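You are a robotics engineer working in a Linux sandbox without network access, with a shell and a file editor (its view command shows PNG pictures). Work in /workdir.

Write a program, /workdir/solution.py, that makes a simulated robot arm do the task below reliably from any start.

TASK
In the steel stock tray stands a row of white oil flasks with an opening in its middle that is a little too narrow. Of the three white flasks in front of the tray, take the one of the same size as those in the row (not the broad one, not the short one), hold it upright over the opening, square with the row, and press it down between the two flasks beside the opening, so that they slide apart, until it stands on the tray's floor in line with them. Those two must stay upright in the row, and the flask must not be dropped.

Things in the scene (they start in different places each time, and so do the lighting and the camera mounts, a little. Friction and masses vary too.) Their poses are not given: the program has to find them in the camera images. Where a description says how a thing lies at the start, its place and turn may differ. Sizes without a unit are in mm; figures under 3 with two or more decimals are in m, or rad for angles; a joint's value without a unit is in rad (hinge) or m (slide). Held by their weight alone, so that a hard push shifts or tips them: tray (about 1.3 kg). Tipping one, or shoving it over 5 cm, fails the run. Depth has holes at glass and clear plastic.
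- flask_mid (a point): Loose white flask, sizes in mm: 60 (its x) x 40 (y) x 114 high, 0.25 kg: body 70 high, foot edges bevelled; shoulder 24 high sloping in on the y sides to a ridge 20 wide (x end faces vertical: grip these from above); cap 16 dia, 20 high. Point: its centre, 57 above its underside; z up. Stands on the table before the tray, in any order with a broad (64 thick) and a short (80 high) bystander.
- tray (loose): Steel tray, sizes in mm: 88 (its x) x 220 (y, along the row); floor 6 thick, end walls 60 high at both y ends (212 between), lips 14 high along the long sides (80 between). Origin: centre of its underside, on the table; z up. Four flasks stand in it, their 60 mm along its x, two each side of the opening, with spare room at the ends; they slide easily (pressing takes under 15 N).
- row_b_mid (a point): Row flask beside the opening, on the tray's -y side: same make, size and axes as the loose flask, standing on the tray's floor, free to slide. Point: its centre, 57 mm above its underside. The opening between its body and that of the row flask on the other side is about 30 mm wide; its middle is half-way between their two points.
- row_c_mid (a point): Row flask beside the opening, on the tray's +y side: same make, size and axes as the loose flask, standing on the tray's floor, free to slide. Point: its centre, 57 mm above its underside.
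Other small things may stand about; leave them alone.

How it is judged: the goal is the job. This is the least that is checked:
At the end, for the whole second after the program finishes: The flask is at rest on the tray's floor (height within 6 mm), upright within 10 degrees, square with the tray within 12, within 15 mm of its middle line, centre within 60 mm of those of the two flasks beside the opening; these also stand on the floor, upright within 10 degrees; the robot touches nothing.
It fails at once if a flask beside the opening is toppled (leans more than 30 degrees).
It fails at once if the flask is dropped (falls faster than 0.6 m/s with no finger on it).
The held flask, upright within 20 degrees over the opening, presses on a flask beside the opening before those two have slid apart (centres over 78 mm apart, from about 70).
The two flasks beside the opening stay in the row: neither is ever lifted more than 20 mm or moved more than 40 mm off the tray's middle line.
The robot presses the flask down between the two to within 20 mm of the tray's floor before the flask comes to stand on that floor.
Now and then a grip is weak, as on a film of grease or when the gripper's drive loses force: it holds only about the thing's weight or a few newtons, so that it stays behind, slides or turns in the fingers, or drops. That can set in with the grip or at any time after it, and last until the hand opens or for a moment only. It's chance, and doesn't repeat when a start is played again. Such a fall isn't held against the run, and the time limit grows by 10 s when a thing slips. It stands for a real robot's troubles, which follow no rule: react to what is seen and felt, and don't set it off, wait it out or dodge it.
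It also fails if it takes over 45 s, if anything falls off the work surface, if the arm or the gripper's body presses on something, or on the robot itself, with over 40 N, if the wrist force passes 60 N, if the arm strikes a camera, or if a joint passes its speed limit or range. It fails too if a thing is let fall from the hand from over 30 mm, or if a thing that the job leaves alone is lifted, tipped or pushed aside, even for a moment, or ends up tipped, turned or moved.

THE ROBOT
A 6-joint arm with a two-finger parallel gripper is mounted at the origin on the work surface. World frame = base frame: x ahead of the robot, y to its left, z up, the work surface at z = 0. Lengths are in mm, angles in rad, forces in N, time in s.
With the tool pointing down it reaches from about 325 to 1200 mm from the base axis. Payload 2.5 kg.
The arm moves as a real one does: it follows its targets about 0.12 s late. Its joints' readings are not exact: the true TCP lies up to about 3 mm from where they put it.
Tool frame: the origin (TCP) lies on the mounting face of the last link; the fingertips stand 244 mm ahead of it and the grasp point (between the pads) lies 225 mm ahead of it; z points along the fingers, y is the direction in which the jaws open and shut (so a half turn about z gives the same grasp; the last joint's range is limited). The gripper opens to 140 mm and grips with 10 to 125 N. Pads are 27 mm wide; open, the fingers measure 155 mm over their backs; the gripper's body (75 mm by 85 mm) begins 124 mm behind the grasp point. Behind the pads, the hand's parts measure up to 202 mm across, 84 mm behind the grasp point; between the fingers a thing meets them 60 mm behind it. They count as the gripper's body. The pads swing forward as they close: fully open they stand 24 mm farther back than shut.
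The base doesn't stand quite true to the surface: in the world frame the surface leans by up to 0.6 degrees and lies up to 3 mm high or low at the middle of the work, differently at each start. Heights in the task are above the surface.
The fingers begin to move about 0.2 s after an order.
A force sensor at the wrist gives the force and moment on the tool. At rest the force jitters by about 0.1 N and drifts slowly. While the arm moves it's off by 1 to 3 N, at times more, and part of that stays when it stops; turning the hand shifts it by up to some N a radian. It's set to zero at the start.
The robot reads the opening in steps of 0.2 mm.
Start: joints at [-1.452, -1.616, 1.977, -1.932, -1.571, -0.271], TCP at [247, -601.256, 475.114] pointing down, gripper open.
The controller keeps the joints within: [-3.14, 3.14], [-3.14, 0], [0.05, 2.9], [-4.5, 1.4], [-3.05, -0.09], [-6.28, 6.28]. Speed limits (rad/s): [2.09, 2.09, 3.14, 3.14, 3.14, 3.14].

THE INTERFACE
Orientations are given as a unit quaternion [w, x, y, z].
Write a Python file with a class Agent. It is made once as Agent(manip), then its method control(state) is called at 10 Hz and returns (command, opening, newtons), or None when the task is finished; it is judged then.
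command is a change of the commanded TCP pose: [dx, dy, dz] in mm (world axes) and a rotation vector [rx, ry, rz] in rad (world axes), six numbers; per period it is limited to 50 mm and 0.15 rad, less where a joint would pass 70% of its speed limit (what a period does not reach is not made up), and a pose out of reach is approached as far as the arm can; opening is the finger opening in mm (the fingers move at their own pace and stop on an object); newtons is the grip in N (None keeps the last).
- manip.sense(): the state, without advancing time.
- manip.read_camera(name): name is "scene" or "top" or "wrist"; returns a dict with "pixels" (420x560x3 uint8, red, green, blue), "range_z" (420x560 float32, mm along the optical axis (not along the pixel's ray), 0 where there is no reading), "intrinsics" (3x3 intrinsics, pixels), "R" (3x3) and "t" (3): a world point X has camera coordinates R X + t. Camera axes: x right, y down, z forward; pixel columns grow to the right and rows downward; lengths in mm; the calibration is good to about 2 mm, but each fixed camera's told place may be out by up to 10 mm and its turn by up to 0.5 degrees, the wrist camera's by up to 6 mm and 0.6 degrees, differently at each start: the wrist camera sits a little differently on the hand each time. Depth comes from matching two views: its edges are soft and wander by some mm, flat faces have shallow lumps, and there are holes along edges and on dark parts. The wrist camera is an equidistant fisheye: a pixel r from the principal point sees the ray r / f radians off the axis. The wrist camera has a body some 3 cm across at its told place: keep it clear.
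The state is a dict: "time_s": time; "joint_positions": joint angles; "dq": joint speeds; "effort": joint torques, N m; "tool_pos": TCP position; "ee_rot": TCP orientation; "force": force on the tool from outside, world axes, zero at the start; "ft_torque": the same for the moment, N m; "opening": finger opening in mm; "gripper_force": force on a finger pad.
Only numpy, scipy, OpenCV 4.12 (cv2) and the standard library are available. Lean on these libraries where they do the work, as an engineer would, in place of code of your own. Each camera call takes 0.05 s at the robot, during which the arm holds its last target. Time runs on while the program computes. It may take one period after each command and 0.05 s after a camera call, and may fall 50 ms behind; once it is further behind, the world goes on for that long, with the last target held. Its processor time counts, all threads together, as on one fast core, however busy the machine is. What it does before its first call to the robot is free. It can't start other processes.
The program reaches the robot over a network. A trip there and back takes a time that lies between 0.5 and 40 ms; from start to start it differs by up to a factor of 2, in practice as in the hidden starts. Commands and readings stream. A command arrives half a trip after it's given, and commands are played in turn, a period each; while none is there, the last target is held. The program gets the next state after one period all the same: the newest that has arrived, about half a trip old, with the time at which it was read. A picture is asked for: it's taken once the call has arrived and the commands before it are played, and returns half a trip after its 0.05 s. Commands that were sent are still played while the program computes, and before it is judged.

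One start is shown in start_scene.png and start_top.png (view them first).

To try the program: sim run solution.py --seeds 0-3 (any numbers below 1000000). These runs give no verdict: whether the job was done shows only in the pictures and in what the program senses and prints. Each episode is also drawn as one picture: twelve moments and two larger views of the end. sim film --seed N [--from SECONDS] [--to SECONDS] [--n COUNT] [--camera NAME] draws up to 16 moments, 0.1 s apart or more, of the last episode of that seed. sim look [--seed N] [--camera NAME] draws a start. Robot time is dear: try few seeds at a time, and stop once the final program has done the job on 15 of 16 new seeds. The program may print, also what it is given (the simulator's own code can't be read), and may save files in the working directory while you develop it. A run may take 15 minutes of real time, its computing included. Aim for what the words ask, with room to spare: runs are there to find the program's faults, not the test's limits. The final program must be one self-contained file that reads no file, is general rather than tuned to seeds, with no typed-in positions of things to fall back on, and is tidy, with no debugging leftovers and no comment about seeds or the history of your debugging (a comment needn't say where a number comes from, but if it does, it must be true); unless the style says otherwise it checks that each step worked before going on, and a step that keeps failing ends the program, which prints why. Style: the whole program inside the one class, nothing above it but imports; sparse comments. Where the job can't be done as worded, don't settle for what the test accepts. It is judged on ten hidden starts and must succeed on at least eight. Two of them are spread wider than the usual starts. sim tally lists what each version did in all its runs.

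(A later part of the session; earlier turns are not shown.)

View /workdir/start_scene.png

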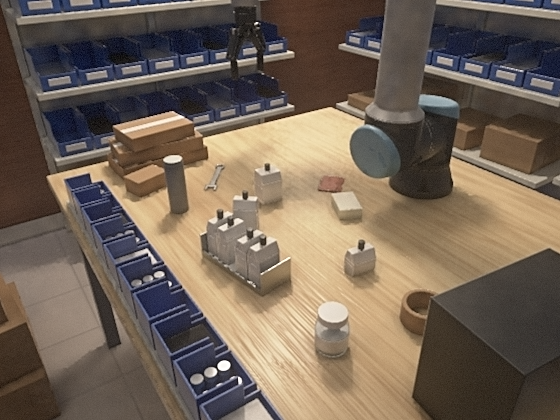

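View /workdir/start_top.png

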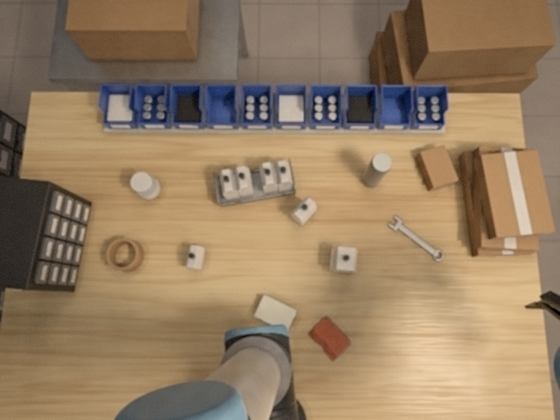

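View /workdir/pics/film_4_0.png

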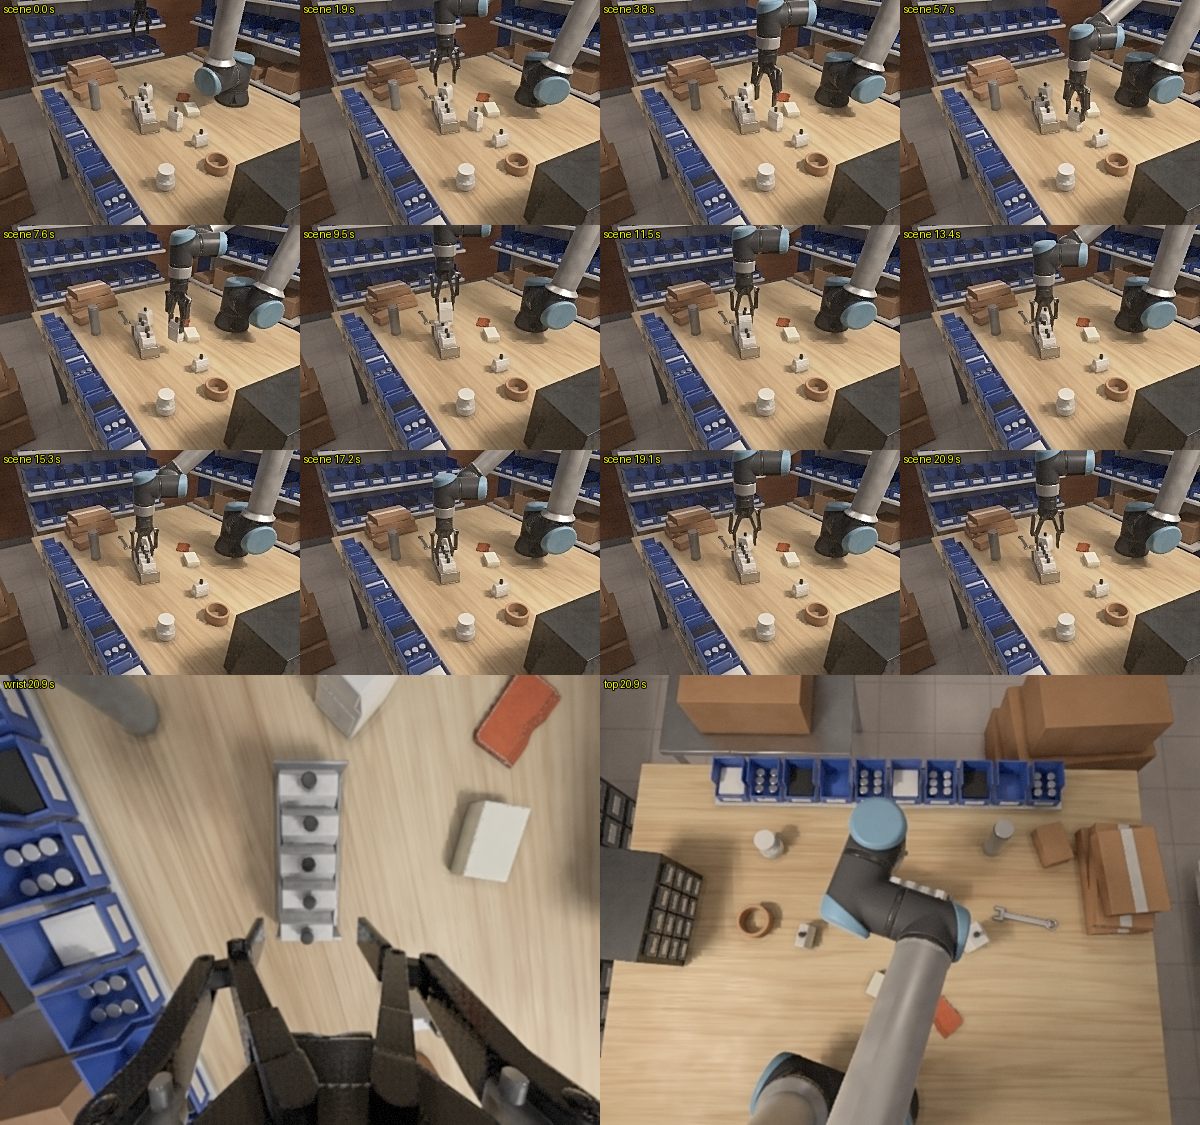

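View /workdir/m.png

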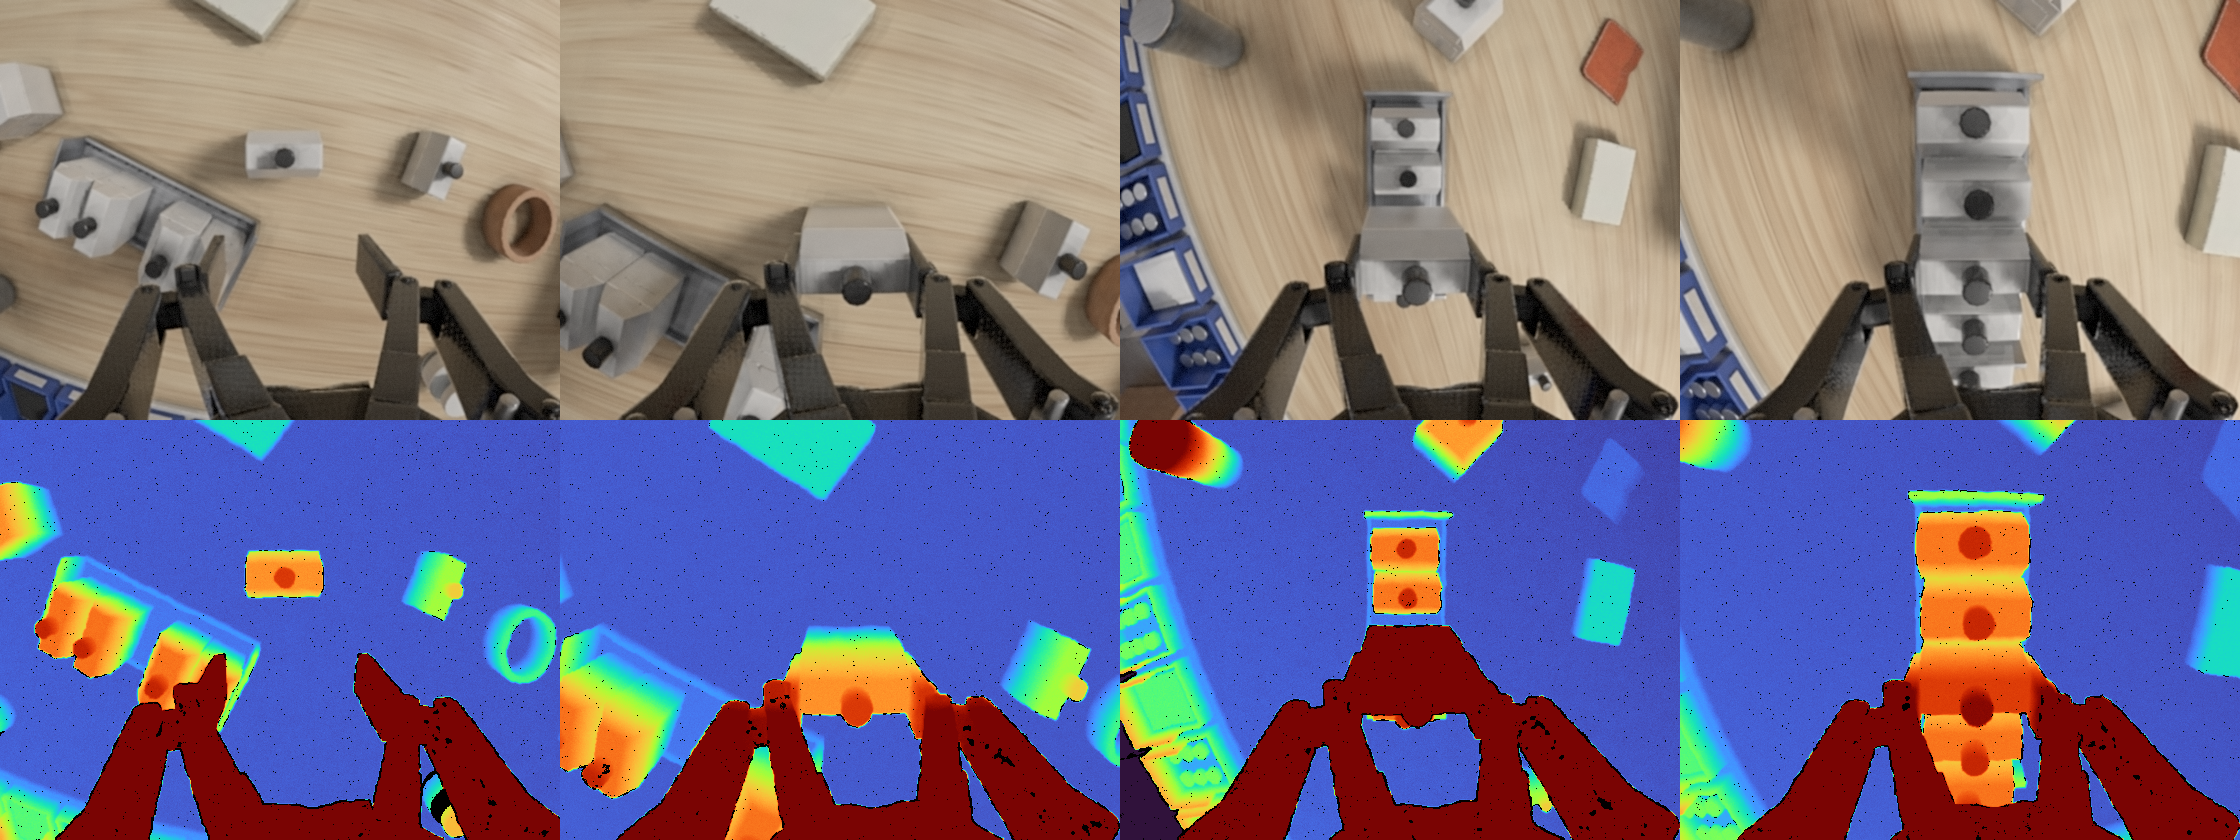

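```bash
cd /workdir; cat > solution.py <<'E'
from itertools import combinations, product
from types import SimpleNamespace

import cv2
import numpy as np
from scipy.optimize import least_squares
from scipy.spatial import cKDTree
from scipy.spatial.distance import cdist
from scipy.spatial.transform import Rotation as Rot


class Agent:
    """Presses the matching loose flask into the opening of the row in the tray.

    Lengths are in mm. A flask's pose is its foot (the middle of its underside) and rot.
    The steps are generators that yield one command per period.
    """

    LENGTH, THICK, BROAD, BODY, RIDGE, HEIGHT, CAP_R = 60.0, 40.0, 64.0, 70.0, 94.0, 114.0, 8.0
    TRAY_FLOOR = 6.0
    OPEN_ROW, FULL_ROW = (41, 70, 41), (41, 41, 41, 41)
    PAD_HALF, GRASP_HEIGHT, FINGER_ROOM = 13.5, 66.0, 18.0
    GRIP, FIRM_GRIP = 35.0, 100.0
    UP = np.array([0.0, 0.0, 1.0])
    GRASP_POINT = np.array([0.0, 0.0, 225.0])
    # The hand in the frame of a flask gripped from above by its end faces.
    HAND = Rot.from_matrix([[0, -1, 0], [-1, 0, 0], [0, 0, -1]])
    # Fingers, links, body, camera and wrist as spheres (x, y, z, radius) in the tool frame.
    HULL = np.array([[0, 42, 228, 14], [0, -42, 228, 14], [0, 42, 195, 14], [0, -42, 195, 14],
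                     [0, 50, 150, 26], [0, -50, 150, 26], [0, 0, 160, 25], [0, 0, 105, 55],
                     [0, 0, 30, 55], [75, -9, 20, 28], [0, 0, -50, 65], [0, 0, -120, 110]])

    class Setback(Exception):
        """A step went wrong in a way that a fresh grasp may mend."""

    def __init__(self, manip):
        self.manip = manip
        self.rays = {}
        self.mount = None
        self.camera_shift = np.zeros(3)
        self.opening, self.grip = 140.0, self.GRIP
        self.steps = self.job()

    def control(self, state):
        self.state = state
        self.tcp = np.array(state["tool_pos"], float)
        self.rot = Rot.from_quat(np.roll(state["ee_rot"], -1))
        try:
            return next(self.steps, None)
        except RuntimeError as why:
            print(f"Gave up at {state['time_s']:.1f} s: {why}")
            return None

    # ---- The job ----

    def job(self):
        self.aim, self.aim_rot = self.tcp, self.rot
        self.calibrate_wrist()
        flask = yield from self.survey()
        for _ in range(6):
            try:
                if self.lean(flask) > 35:
                    yield from self.stand_up(flask)
                else:
                    yield from self.insert(flask)
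            except self.Setback as why:
                print(f"Setback at {self.state['time_s']:.1f} s: {why}")
            yield from self.let_go()
            flask = yield from self.find_again()
            if self.seated(flask):
                print(f"Done at {self.state['time_s']:.1f} s: the flask stands in the row")
                return
        raise RuntimeError("the flask is still not in the row after six grasps")

    def survey(self):
        """Finds the opening and the flask: roughly from the top camera, then from close by."""
        for _ in range(3):
            top = self.picture("top")
            caps = self.caps(top)
            row = self.find_row(caps, self.OPEN_ROW)
            if row is not None:
                middle = caps[row[1:3]].mean(0) - self.UP * self.HEIGHT
                loose = self.matching_flasks(top, caps, set(range(len(caps))) - set(row))
                if loose:
                    break
        else:
            raise RuntimeError("the top camera does not show the row and a matching flask")

        self.opening = self.LENGTH + self.FINGER_ROOM
        self.row_rot = self.row_rotation(caps[row])
        yield from self.measure_opening(middle)
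        shift = self.slot - middle
        for guess in loose[:3]:
            spot = guess.foot + shift
            view = yield from self.look_at(spot, self.hand_for(guess.rot, self.row_rot * self.HAND))
            caps = self.caps(view)
            near = np.flatnonzero(np.linalg.norm((caps - spot)[:, :2], axis=1) < 30)
            for flask in self.matching_flasks(view, caps, near):
                self.table = flask.foot[2]
                self.map_obstacles(top, shift, flask)
                return flask
        raise RuntimeError("no loose flask matches those in the row")

    def measure_opening(self, guess):
        for height in (400, 430, 460):
            view = yield from self.look_at(guess, self.row_rot * self.HAND, height)
            caps = self.caps(view)
            row = self.find_row(caps, self.OPEN_ROW)
            fits = [] if row is None else [self.standing_flask(view, caps, i) for i in row]
            if fits and max(flask.error for flask in fits) < 3:
                feet = np.array([flask.foot for flask in fits])
                self.slot, self.row_rot = feet[1:3].mean(0), self.row_rotation(feet)
                return
        raise RuntimeError("the wrist camera does not show the opening")

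    def insert(self, flask):
        hand = self.hand_for(flask.rot, self.row_rot * self.HAND)
        flask.rot = hand * self.HAND.inv()
        point = flask.foot + flask.rot.apply(self.UP * self.GRASP_HEIGHT)
        yield from self.grasp(flask, point, hand, self.LENGTH)
        if not self.over_opening(flask):
            # Coming in from the front keeps a sagging flask clear of the row.
            front = self.slot - self.row_rot.apply([85, 0, 0])
            level = self.clear_level(flask.foot, front, self.slot)
            for height in (flask.foot[2] + 15, level):
                if not (yield from self.carry(np.r_[flask.foot[:2], height], flask.rot, firm=True)):
                    yield from self.lower(flask.foot)
                    raise self.Setback("the flask slid in the fingers on lifting")
            yield from self.carry(np.r_[front[:2], level], self.row_rot)
            yield from self.carry(self.slot + self.UP * (self.HEIGHT + 12), self.row_rot)
        yield from self.lower(self.slot)

    def stand_up(self, flask):
        """Grips a lying flask at a slant and sets it on its foot where there is room."""
        axes = flask.rot.as_matrix().T
        jaw = np.argmin(abs(axes[:2, 2]))
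        point = flask.foot + axes[2] * 58 + self.UP * 10
        upright = Rot.align_vectors([self.UP], [axes[2]])[0]
        offsets = np.array(list(product(range(-160, 161, 40), repeat=2)))
        spots = np.c_[point[:2] + offsets, np.full(len(offsets), self.table)]
        room = np.minimum(self.obstacles.query(spots + self.UP * 15)[0] - 60, 25)
        plans = []
        for slant, side in product(np.radians([25, 35, 45]), (1, -1)):
            z = -np.cos(slant) * np.cross(axes[jaw], np.cross(self.UP, axes[jaw])) - np.sin(slant) * axes[2]
            hand = Rot.align_vectors([z, side * axes[jaw]], [[0, 0, 1], [0, 1, 0]])[0]
            before = self.clearance(point[None], hand)[0]
            for yaw in np.radians(np.arange(-180, 180, 30)):
                turn = Rot.from_rotvec(self.UP * yaw) * upright
                after = self.clearance(spots + turn.apply(point - flask.foot), turn * hand)
                effort = turn.magnitude() + (hand * self.rot.inv()).magnitude()
                score = 2 * before + np.minimum(after, room) - 3 * effort - np.hypot(*offsets.T) / 40
                plans.append((score.max(), before, hand, turn, spots[score.argmax()]))
        _, before, hand, turn, spot = max(plans, key=lambda plan: plan[0])
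        if before < -5:
            raise RuntimeError("the fallen flask lies where the hand cannot get at it")

        yield from self.grasp(flask, point, hand, (self.LENGTH, self.THICK)[jaw])
        level = self.clear_level(point, spot)
        yield from self.carry(np.r_[flask.foot[:2], level + 40], flask.rot)
        yield from self.carry(np.r_[spot[:2], level], turn * flask.rot)
        yield from self.carry(spot + self.UP * 25, turn * flask.rot)
        yield from self.lower(spot)

    def find_again(self):
        """Looks for the flask where it was last seen, then around that place."""
        last, hand = self.last_seen, self.row_rot * self.HAND
        for offset in ([0, 0], [-110, 0], [0, 150], [110, 0], [0, -150]):
            view = yield from self.look_at(last + np.r_[offset, 0], hand, 470)
            caps = self.caps(view)
            row = self.find_row(caps, self.FULL_ROW)
            flask = self.stray_flask(view) if row is None else self.standing_flask(view, caps, row[2])
            if flask is None or flask.error > 3:
                continue
            if row is not None:
                flask.neighbours = caps[row[[1, 3]]]
            else:
                self.last_seen = flask.foot + flask.rot.apply(self.UP * self.HEIGHT / 2)
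                if np.linalg.norm((self.last_seen - view.eye)[:2]) > 70:
                    flask = self.stray_flask((yield from self.look_at(self.last_seen, hand, 470))) or flask
                if np.linalg.norm((self.last_seen - self.slot)[:2]) < 170 and not self.over_opening(flask) \
                        and self.disturbed:
                    yield from self.measure_opening(self.slot)
            return flask
        raise RuntimeError("the flask is nowhere to be seen")

    def over_opening(self, flask):
        across, along, _ = self.row_rot.inv().apply(flask.foot - self.slot)
        yaw = np.degrees((self.hand_for(flask.rot, self.row_rot * self.HAND)
                          * (self.row_rot * self.HAND).inv()).as_rotvec()[2])
        return abs(across) < 10 and abs(along) < 12 and abs(yaw) < 10 and self.lean(flask) < 20

    def seated(self, flask):
        if not (hasattr(flask, "neighbours") and self.over_opening(flask)):
            return False
        return abs(flask.neighbours[:, 2] - flask.foot[2] - self.HEIGHT).max() < 3

    @staticmethod
    def lean(flask):
        return np.degrees(np.arccos(np.clip(flask.rot.as_matrix()[2, 2], -1, 1)))

    # ---- Handling the flask ----

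    def grasp(self, flask, point, hand, width):
        self.width, self.opening, self.grip = width, width + self.FINGER_ROOM, self.GRIP
        self.last_seen, self.disturbed = point, False
        tcp = point - hand.apply(self.GRASP_POINT)
        top = max(point[2] + 80, self.table + self.HEIGHT + 40)
        yield from self.move(tcp + self.UP * (top - point[2]), hand)
        rest = self.state["force"]
        if not (yield from self.move(tcp, hand, 130, lambda: np.linalg.norm(self.state["force"] - rest) > 12)):
            raise self.Setback("the fingers met something on the way down")
        self.held = SimpleNamespace(foot=self.rot.inv().apply(flask.foot - self.tcp),
                                    rot=self.rot.inv() * flask.rot)
        yield from self.set_fingers(0.0)
        self.track(settling=True)
        if self.state["gripper_force"] < self.grip / 2:
            raise self.Setback("the grip is weak")

    def grip_changed(self):
        return (abs(self.state["gripper_force"] - self.pad_force) > 0.1 * self.pad_force + 0.5
                or abs(self.state["opening"] - self.width) > 5)

    def track(self, settling=False):
        """Updates the flask's pose in the hand; tells if it has slipped, and grips harder if so."""
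        flask = self.held_flask() if abs(self.state["opening"] - self.width) < 5 else None
        self.last_seen = self.tcp + self.rot.apply(self.GRASP_POINT)
        if flask is None:
            self.disturbed = True
            raise self.Setback("the flask is not in the hand")
        self.held, self.pad_force = flask, self.state["gripper_force"]
        slipped = not settling and (np.linalg.norm(flask.foot - self.gripped.foot) > 3
                                    or (flask.rot * self.gripped.rot.inv()).magnitude() > 0.06)
        if settling or slipped:
            self.gripped = flask
        if slipped:
            self.grip = self.FIRM_GRIP
        return slipped

    def carry(self, foot, rot, firm=False):
        """Brings the held flask to a pose, making up for slips; if firm, a slip ends the move."""
        for _ in range(10):
            hand = rot * self.held.rot.inv()
            tcp = foot - hand.apply(self.held.foot)
            arrived = yield from self.move(tcp, hand, 300, self.grip_changed)
            if not self.track():
                if arrived:
                    return True
            elif firm:
                return False
            elif np.linalg.norm((tcp - self.tcp)[:2]) > 20:
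                sag = foot[2] - (self.tcp + self.rot.apply(self.held.foot))[2]
                yield from self.move(self.tcp + self.UP * np.clip(sag, 0, 40), self.rot, 150)
                self.track()
        raise RuntimeError("the flask keeps slipping in the fingers")

    def lower(self, target):
        """Presses the held flask straight down until it stands at target."""
        rest, target = self.state["force"], target.copy()
        along = self.row_rot.apply([0, 1, 0])
        for step in range(90):
            if step % 2:
                self.track()
            foot = self.aim + self.aim_rot.apply(self.held.foot)
            height, load = foot[2] - target[2], self.state["force"] - rest
            if height < 3:
                yield from self.touch_down(rest)
                self.track()
                if (self.tcp + self.rot.apply(self.held.foot))[2] - target[2] < 3:
                    return
                continue
            if np.linalg.norm(load) > 25:
                yield from self.move(self.tcp + self.UP * 2, self.rot)
                raise self.Setback("the flask jams on its way down")
            if abs(load @ along) > 5:
                target += 0.4 * np.sign(load @ along) * along
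            waist = foot + (self.aim_rot * self.held.rot).apply(self.UP * self.GRASP_HEIGHT)
            steer = np.clip(0.4 * (target - waist)[:2], -1.5, 1.5)
            pace = np.interp(height, [3, 18, 50, 62, 88, 105], [1, 6, 6, 3, 3, 8])
            yield self.order(np.r_[steer, -pace * np.interp(load[2], [10, 20], [1, 0.1])])
        raise RuntimeError("the flask does not reach the floor")

    def touch_down(self, rest):
        for _ in range(14):
            yield self.order(-0.3 * self.UP)
            if self.state["force"][2] - rest[2] > 8:
                break
        yield self.order(0.2 * self.UP)

    def let_go(self):
        yield from self.set_fingers(self.width + self.FINGER_ROOM)
        self.aim = self.tcp
        rise = max(80, self.table + self.HEIGHT + 45 - (self.tcp + self.rot.apply(self.GRASP_POINT))[2])
        yield from self.glide(self.tcp + self.UP * rise, self.rot, 250)

    # ---- Moving ----

    def order(self, shift=(0, 0, 0), turn=(0, 0, 0)):
        self.aim, self.aim_rot = self.aim + shift, Rot.from_rotvec(turn) * self.aim_rot
        return np.r_[shift, turn], self.opening, self.grip

    def glide(self, tcp, rot, speed, halt=None):
        """Streams a smooth move in which the grasp point goes straight."""
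        start_rot, start = self.aim_rot, self.aim + self.aim_rot.apply(self.GRASP_POINT)
        shift, turn = tcp + rot.apply(self.GRASP_POINT) - start, (rot * start_rot.inv()).as_rotvec()
        length = max(np.linalg.norm(shift), np.linalg.norm(tcp - self.aim))
        seconds = max(1.5 * length / speed, np.sqrt(length / 250), 1.1 * np.linalg.norm(turn))
        u = np.linspace(0, 1, int(10 * seconds) + 2)
        done = u * u * (3 - 2 * u)
        for part, step in zip(done[1:], np.diff(done)):
            if halt and halt():
                return False
            reach = (Rot.from_rotvec(turn * part) * start_rot).apply(self.GRASP_POINT)
            yield self.order(start + shift * part - reach - self.aim, turn * step)
        return True

    def move(self, tcp, rot, speed=450.0, halt=None):
        """Moves and comes to rest; False if halt cut the move short."""
        for _ in range(3):
            whole = yield from self.glide(tcp, rot, speed, halt)
            for i in range(12):
                yield self.order()
                if i and abs(self.state["dq"]).max() < 0.02:
                    break
            self.aim, self.aim_rot = self.tcp, self.rot
            if not whole or np.linalg.norm(tcp - self.tcp) < 2 and (rot * self.rot.inv()).magnitude() < 0.02:
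                return whole
        raise RuntimeError("the arm does not reach its target")

    def look_at(self, point, hand, height=400):
        yield from self.move(np.r_[(point - hand.apply([55, 0, 0]))[:2], height], hand)
        return self.picture("wrist")

    def set_fingers(self, opening):
        self.opening = opening
        for i in range(25):
            before = self.state
            yield self.order()
            if i >= 3 and all(abs(self.state[key] - before[key]) < 0.8 for key in ("opening", "gripper_force")):
                break

    def hand_for(self, rot, near):
        """Of the two hand turns that grip a flask's end faces, the one closer to near."""
        options = [rot * Rot.from_euler("z", angle) * self.HAND for angle in (0, np.pi)]
        return min(options, key=lambda option: (option * near.inv()).magnitude())

    def map_obstacles(self, top, shift, flask):
        """Keeps all that stands on the table, but for the flask, as columns of points."""
        height = self.heights(top)
        keep = top.solid & (height > 10) & (height < 300)
        points = np.c_[top.xyz[keep][:, :2] + shift[:2], height[keep] + self.table]
        points = points[self.distance(flask.rot.inv().apply(points - flask.foot)) > 14]
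        self.tops, self.top_tree = points, cKDTree(points[:, :2])
        self.obstacles = cKDTree(np.vstack([points[::2] * [1, 1, part] for part in (1, 0.7, 0.4)]))

    def clear_level(self, *path):
        """Height at which the flask's foot clears everything along a path."""
        line = np.vstack([np.linspace(a[:2], b[:2], 12) for a, b in zip(path, path[1:])])
        under = np.concatenate(self.top_tree.query_ball_point(line, 65)).astype(int)
        return self.tops[under, 2].max(initial=self.table + 20) + 25

    def clearance(self, points, hand):
        """Room (up to 25) around the hand with its grasp point at each of the points."""
        centres = points[:, None] + hand.apply(self.HULL[:, :3] - self.GRASP_POINT)
        room = (self.obstacles.query(centres, distance_upper_bound=140)[0] - self.HULL[:, 3]).min(1)
        from_base = np.linalg.norm(centres[:, -1, :2], axis=1)
        return np.minimum(np.minimum(room, 25), from_base - 330)

    # ---- Seeing ----

    def picture(self, name):
        shot = self.manip.read_camera(name)
        depth, k = shot["range_z"], shot["intrinsics"]
        if name not in self.rays:
            v, u = np.indices(depth.shape)
            x, y = (u - k[0, 2]) / k[0, 0], (v - k[1, 2]) / k[1, 1]
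            r = np.hypot(x, y) + 1e-9
            stretch = np.tan(r) / r if name == "wrist" else 1.0
            self.rays[name] = np.dstack([x * stretch, y * stretch, np.ones_like(x)]).astype("f4")
        seen = self.rays[name] * depth[..., None]
        eye, axes, in_hand = -shot["R"].T @ shot["t"], shot["R"].T, None
        if name == "wrist":
            if self.mount is None:
                self.mount = self.rot.inv().as_matrix() @ np.c_[axes, eye - self.tcp]
            eye = eye + axes @ self.mount[:, :3].T @ self.camera_shift
            in_hand = cv2.transform(seen, np.c_[self.mount[:, :3], self.mount[:, 3] + self.camera_shift])
        step = cv2.morphologyEx(depth, cv2.MORPH_GRADIENT, np.ones((3, 3), "u1"))
        return SimpleNamespace(xyz=cv2.transform(seen, np.c_[axes, eye]), in_hand=in_hand, eye=eye,
                               valid=depth > 0, solid=(depth > 0) & (step < 0.05 * depth),
                               pixels=shot["pixels"], focal=k[0, 0])

    def calibrate_wrist(self):
        """Shifts the wrist camera so that it sees the open pads where they are."""
        view = self.picture("wrist")
        x, y, z = view.in_hand[view.valid].T
        near = (abs(x) < 30) & (abs(abs(y) - self.state["opening"] / 2) < 18) & (abs(z - 192) < 17)
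        pads = [near & (y < 0), near & (y > 0)]
        if min(pad.sum() for pad in pads) < 100:
            raise RuntimeError("the wrist camera does not see the pads")
        edge = np.mean([np.percentile(x[pad], 97) for pad in pads])
        middle = np.mean([np.median(y[pad]) for pad in pads])
        self.camera_shift = np.array([0.94 * self.PAD_HALF - edge, -middle, 0.0])

    @staticmethod
    def heights(view):
        """Height of each pixel over the plane fitted to the table."""
        points = view.xyz[::6, ::6][view.valid[::6, ::6]]
        design, plane = np.c_[points[:, :2], np.ones(len(points))], np.zeros(3)
        for band in (25, 10, 5, 3):
            flat = abs(points[:, 2] - design @ plane) < band
            plane = np.linalg.lstsq(design[flat], points[flat, 2], rcond=None)[0]
        return view.xyz @ np.array([-plane[0], -plane[1], 1], "f4") - np.float32(plane[2])

    def caps(self, view):
        """Tops of the caps of full-height flasks: small dark spots on white."""
        height, value = self.heights(view), cv2.cvtColor(view.pixels, cv2.COLOR_RGB2GRAY)
        across = 2 * self.CAP_R * view.focal / (view.eye[2] - self.HEIGHT)
        around = cv2.morphologyEx(value, cv2.MORPH_CLOSE, np.ones((int(across) * 2 + 1,) * 2, "u1"))
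        dark = view.valid & (value < 0.65 * around) & (height > 100) & (height < 135)
        count, labels, stats, _ = cv2.connectedComponentsWithStats(dark.astype("u1"))
        found = []
        for i in range(1, count):
            u, v, w, h, area = stats[i]
            if 0.2 < area / across ** 2 < 2.2 and max(w, h) < 2.5 * across:
                spot = view.xyz[v:v + h, u:u + w][labels[v:v + h, u:u + w] == i]
                found.append(np.median(spot[spot[:, 2] >= np.percentile(spot[:, 2], 75) - 3], axis=0))
        return np.array(found, float).reshape(-1, 3)

    @staticmethod
    def find_row(caps, spacing):
        """Indices, in order, of the caps that stand in a line at the given spacing."""
        best, best_error = None, 11.0
        for group in map(np.array, combinations(range(len(caps)), len(spacing) + 1)):
            xy = caps[group, :2] - caps[group, :2].mean(0)
            if abs(xy).max() > 110:
                continue
            along, aside = np.linalg.svd(xy)[2] @ xy.T
            order = np.argsort(along)
            error = max(abs(np.diff(along[order]) - spacing).max(), abs(aside).max())
            if error < best_error:
                best, best_error = group[order], error
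        return best

    @staticmethod
    def row_rotation(points):
        """Frame of the row through the points: y along it, x away from the robot."""
        along = np.linalg.svd(points[:, :2] - points[:, :2].mean(0))[2][0]
        out = np.array([along[1], -along[0]])
        out *= np.sign(out @ points[:, :2].mean(0))
        return Rot.from_euler("z", np.arctan2(out[1], out[0]))

    def distance(self, local, thick=THICK):
        """Signed distance from a flask's surface of points in its frame."""
        x, y, z = abs(local[:, 0]), abs(local[:, 1]), local[:, 2]
        shoulder = ((y - thick / 2) * 24 + (z - self.BODY) * 10) / 26
        body = np.max([x - self.LENGTH / 2, y - thick / 2, -z, z - self.RIDGE, shoulder], axis=0)
        cap = np.max([np.hypot(x, y) - self.CAP_R, z - self.HEIGHT, self.BODY - z], axis=0)
        return np.minimum(body, cap)

    def fit(self, points, guesses, free, thick=THICK):
        """Refines the best of the guessed poses; free picks from the flask's x, y, z and turns."""
        points = points[::max(1, len(points) // 500)]
        locals_ = [(points - foot) @ rot.as_matrix() for foot, rot in guesses]
        best = np.argmin([np.minimum(abs(self.distance(local, thick)), 8).mean() for local in locals_])
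        (foot, rot), pivot, change = guesses[best], self.UP * self.BODY, np.zeros(6)

        def residual(values):
            change[free] = values
            turn = cv2.Rodrigues(change[3:] / 50)[0]
            return self.distance((locals_[best] - pivot - change[:3]) @ turn + pivot, thick)

        values = np.zeros(len(free))
        for scale in (4.0, 1.2):
            values = least_squares(residual, values, loss="cauchy", f_scale=scale, ftol=1e-3, max_nfev=20).x
        error = np.minimum(abs(residual(values)), 8).mean()
        fitted = rot * Rot.from_rotvec(change[3:] / 50)
        return SimpleNamespace(foot=foot + rot.apply(pivot + change[:3]) - fitted.apply(pivot),
                               rot=fitted, error=error)

    def standing_flask(self, view, caps, index, thick=THICK):
        """Fits an upright flask under one of the caps."""
        cap = caps[index]
        points = view.xyz[view.solid & (abs(view.xyz[..., 2] - float(cap[2] - 22)) < 28)]
        gaps = cdist(points[:, :2], caps[:, :2])
        points = points[(gaps.argmin(1) == index) & (gaps[:, index] < 46)]
        foot = cap - self.UP * self.HEIGHT
        if len(points) > 30:
            turns = Rot.from_euler("z", np.radians(np.arange(0, 180, 10))[:, None])
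            flask = self.fit(points, [(foot, turn) for turn in turns], [0, 1, 2, 5], thick)
            if np.linalg.norm(flask.foot - foot) < 12:
                return flask
        return SimpleNamespace(error=np.inf)

    def matching_flasks(self, view, caps, indices):
        """The flasks under the given caps that are as thick as those in the row, best first."""
        fits = [(self.standing_flask(view, caps, i), i) for i in indices]
        return sorted((flask for flask, i in fits if flask.error < 3.5
                       and flask.error < self.standing_flask(view, caps, i, self.BROAD).error),
                      key=lambda flask: flask.error)

    def held_flask(self):
        """Pose in the tool frame of the flask between the pads, or None."""
        view = self.picture("wrist")
        solid = view.solid[::2, ::2]
        points, world = view.in_hand[::2, ::2][solid], view.xyz[::2, ::2][solid]
        across, along, up = ((world - self.slot) @ self.row_rot.as_matrix()).T
        in_row = (abs(along) > 22) & (abs(along) < 115) & (abs(across) < 50) & (up < self.HEIGHT + 5)
        near = self.distance((points - self.held.foot) @ self.held.rot.as_matrix()) < 35
        points = points[near & (abs(points[:, 1]) < self.width / 2 - 5) & (points[:, 2] > 150)
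                        & (world[:, 2] > self.table + 16) & ~in_row]
        if len(points) < 60:
            return None
        down, arm = self.rot.inv().apply(-self.UP) * [1, 0, 1], self.held.foot - self.GRASP_POINT
        turns = Rot.from_euler("y", np.radians([[0], [-12], [12], [-25], [25]]))
        guesses = [(self.GRASP_POINT + turn.apply(arm) + slide * down, turn * self.held.rot)
                   for turn, slide in product(turns, (0, -10, 10, 20, 30, 40))]
        jaw = np.argmax(abs(self.held.rot.as_matrix()[1, :2]))
        flask = self.fit(points, guesses, [0, 1, 2, 3 + jaw])
        return flask if flask.error < 3.5 else None

    def stray_flask(self, view):
        """Fits the flask, standing or lying, to what was not there at the start; or None."""
        raised = view.valid & (view.in_hand[..., 2] > 250) & (self.heights(view) > 14)
        points = view.xyz[raised]
        gap, index = self.top_tree.query(points[:, :2], k=6, distance_upper_bound=9)
        known = np.append(self.tops[:, 2], -np.inf)[index].max(1)
        raised[raised] = points[:, 2] > known + 25
        raised = cv2.morphologyEx(raised.astype("u1"), cv2.MORPH_OPEN, np.ones((3, 3), "u1"))
        _, labels, stats, _ = cv2.connectedComponentsWithStats(raised)
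        fits = []
        for i in 1 + np.argsort(-stats[1:, cv2.CC_STAT_AREA])[:4]:
            points = view.xyz[(labels == i) & view.solid]
            if len(points) < 400:
                continue
            top = np.percentile(points[:, 2], 99)
            middle, size, angle = cv2.minAreaRect(points[points[:, 2] > top - 50, :2])
            if not (50 < max(size) < 135 and 30 < min(size) < 85):
                continue
            for pose, half in ((Rot.identity(), self.HEIGHT / 2),
                               (Rot.from_euler("x", np.pi / 2), self.THICK / 2),
                               (Rot.from_euler("y", np.pi / 2), self.LENGTH / 2)):
                for yaws in ((0, 90), (180, 270)):
                    rots = [Rot.from_euler("z", np.radians(angle + yaw)) * pose for yaw in yaws]
                    centre = np.r_[middle, top - half]
                    guesses = [(centre - rot.apply(self.UP * self.HEIGHT / 2), rot) for rot in rots]
                    fits.append(self.fit(points, guesses, list(range(6))))
        flask = min(fits, key=lambda fit: fit.error, default=None)
        return flask if flask and flask.error < 1.5 else None
E
cat > wrap.txt <<'E'

import pickle
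np.set_printoptions(precision=1,suppress=True,linewidth=200)
Base=Agent
class Spy:
    def __init__(s,m,a): s.m=m;s.a=a
    def sense(s): return s.m.sense()
    def read_camera(s,n):
        d=s.m.read_camera(n); s.a.shots.append(dict(d,name=n,st=s.a.state)); return d
class Agent(Base):
    def __init__(s,m):
        s.shots=[];s.states=[];s.pk=0
        Base.__init__(s,Spy(m,s))
    def track(s,settling=False):
        r=Base.track(s,settling)
        if r or settling: print('  slip' if r else '  grip',round(s.state['time_s'],1),s.held.foot,(s.HAND*s.held.rot).as_rotvec(degrees=True),round(s.held.error,2),'z',(s.tcp+s.rot.apply(s.held.foot))[2].round(1),'gf',round(s.state['gripper_force'],1))
        return r
    def find_again(s):
        f=yield from Base.find_again(s)
        print('  found',round(s.state['time_s'],1),s.row_rot.inv().apply(f.foot-s.slot),(s.row_rot.inv()*f.rot).as_euler('xyz',degrees=True),round(f.error,2), s.row_rot.inv().apply(f.neighbours-s.slot).ravel() if hasattr(f,'neighbours') else '')
        return f
    def control(s,st):
        s.states.append(st)
        r=Base.control(s,st)
        if r is None:
            n='d/r%d'%int(abs(s.shots[1]['t'][0])*1000); print(n,s.camera_shift)
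            pickle.dump(s.shots,open(n+'.pkl','wb'));pickle.dump(s.states,open(n+'.st','wb'))
        return r
E
cat solution.py wrap.txt > dev.py; sim run dev.py --seeds 2-5
```

```text
seed 2: ran (20.25 s, 0.12 s of it while the program computed)
  peaks (forces smoothed over 0.04 s; joint_speed as a share of its limit): {'wrist_N': 13.5, 'joint_speed': 0.42}
  printed:
      grip 7.4 [ -0.3   0.  291.3] [-0.4 -0.  -0. ] 0.37 z -0.0 gf 35.6
      found 18.9 [-2.  -0.3  0.3] [  0.    0.  179.5] 0.5 [ -0.2 -40.3 113.8  -2.4  38.8 114.1]
    Done at 18.9 s: the flask stands in the row
    d/r11783 [ 3.3 -0.7  0. ]
seed 3: ran (18.5 s, 0.08 s of it while the program computed)
  peaks (forces smoothed over 0.04 s; joint_speed as a share of its limit): {'wrist_N': 10.56, 'joint_speed': 0.41}
  printed:
      grip 6.8 [ -0.8   0.  291.2] [ 0.3 -0.  -0. ] 0.37 z 1.4 gf 36.1
      found 17.1 [0.3 0.6 0.3] [ 0.   0.  -0.3] 0.56 [ -0.1 -39.5 113.6   0.8  39.5 113.9]
    Done at 17.1 s: the flask stands in the row
    d/r55140 [-1.1  0.1  0. ]
seed 4: ran (19.23 s)
  peaks (forces smoothed over 0.04 s; joint_speed as a share of its limit): {'wrist_N': 9.8, 'joint_speed': 0.42}
  printed:
      grip 7.2 [  0.9   0.4 291.1] [-0.7 -0.  -0. ] 0.39 z -0.1 gf 36.1
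      found 17.9 [0.6 1.1 0.2] [  0.    0.  179.6] 0.49 [ -0.9 -38.6 114.1  -1.8  39.8 113.8]
    Done at 17.9 s: the flask stands in the row
    d/r31719 [-2.3  0.1  0. ]
seed 5: ran (19.19 s, 0.07 s of it while the program computed)
  peaks (forces smoothed over 0.04 s; joint_speed as a share of its limit): {'wrist_N': 11.26, 'joint_speed': 0.4}
  printed:
      grip 7.2 [ -0.1   0.6 291.4] [ 0.2 -0.   0. ] 0.37 z 0.2 gf 35.8
      found 17.8 [0.1 0.1 0.2] [   0.     0.  -179.9] 0.52 [  1.2 -40.1 113.7  -0.1  38.7 114.1]
    Done at 17.8 s: the flask stands in the row
    d/r44640 [-5.3 -1.2  0. ]
seed 2 drawn, picture: /workdir/pics/film_8_2.png
seed 3 drawn, picture: /workdir/pics/film_8_3.png
seed 4 drawn, picture: /workdir/pics/film_8_4.png
seed 5 drawn, picture: /workdir/pics/film_8_5.png
4 run
```

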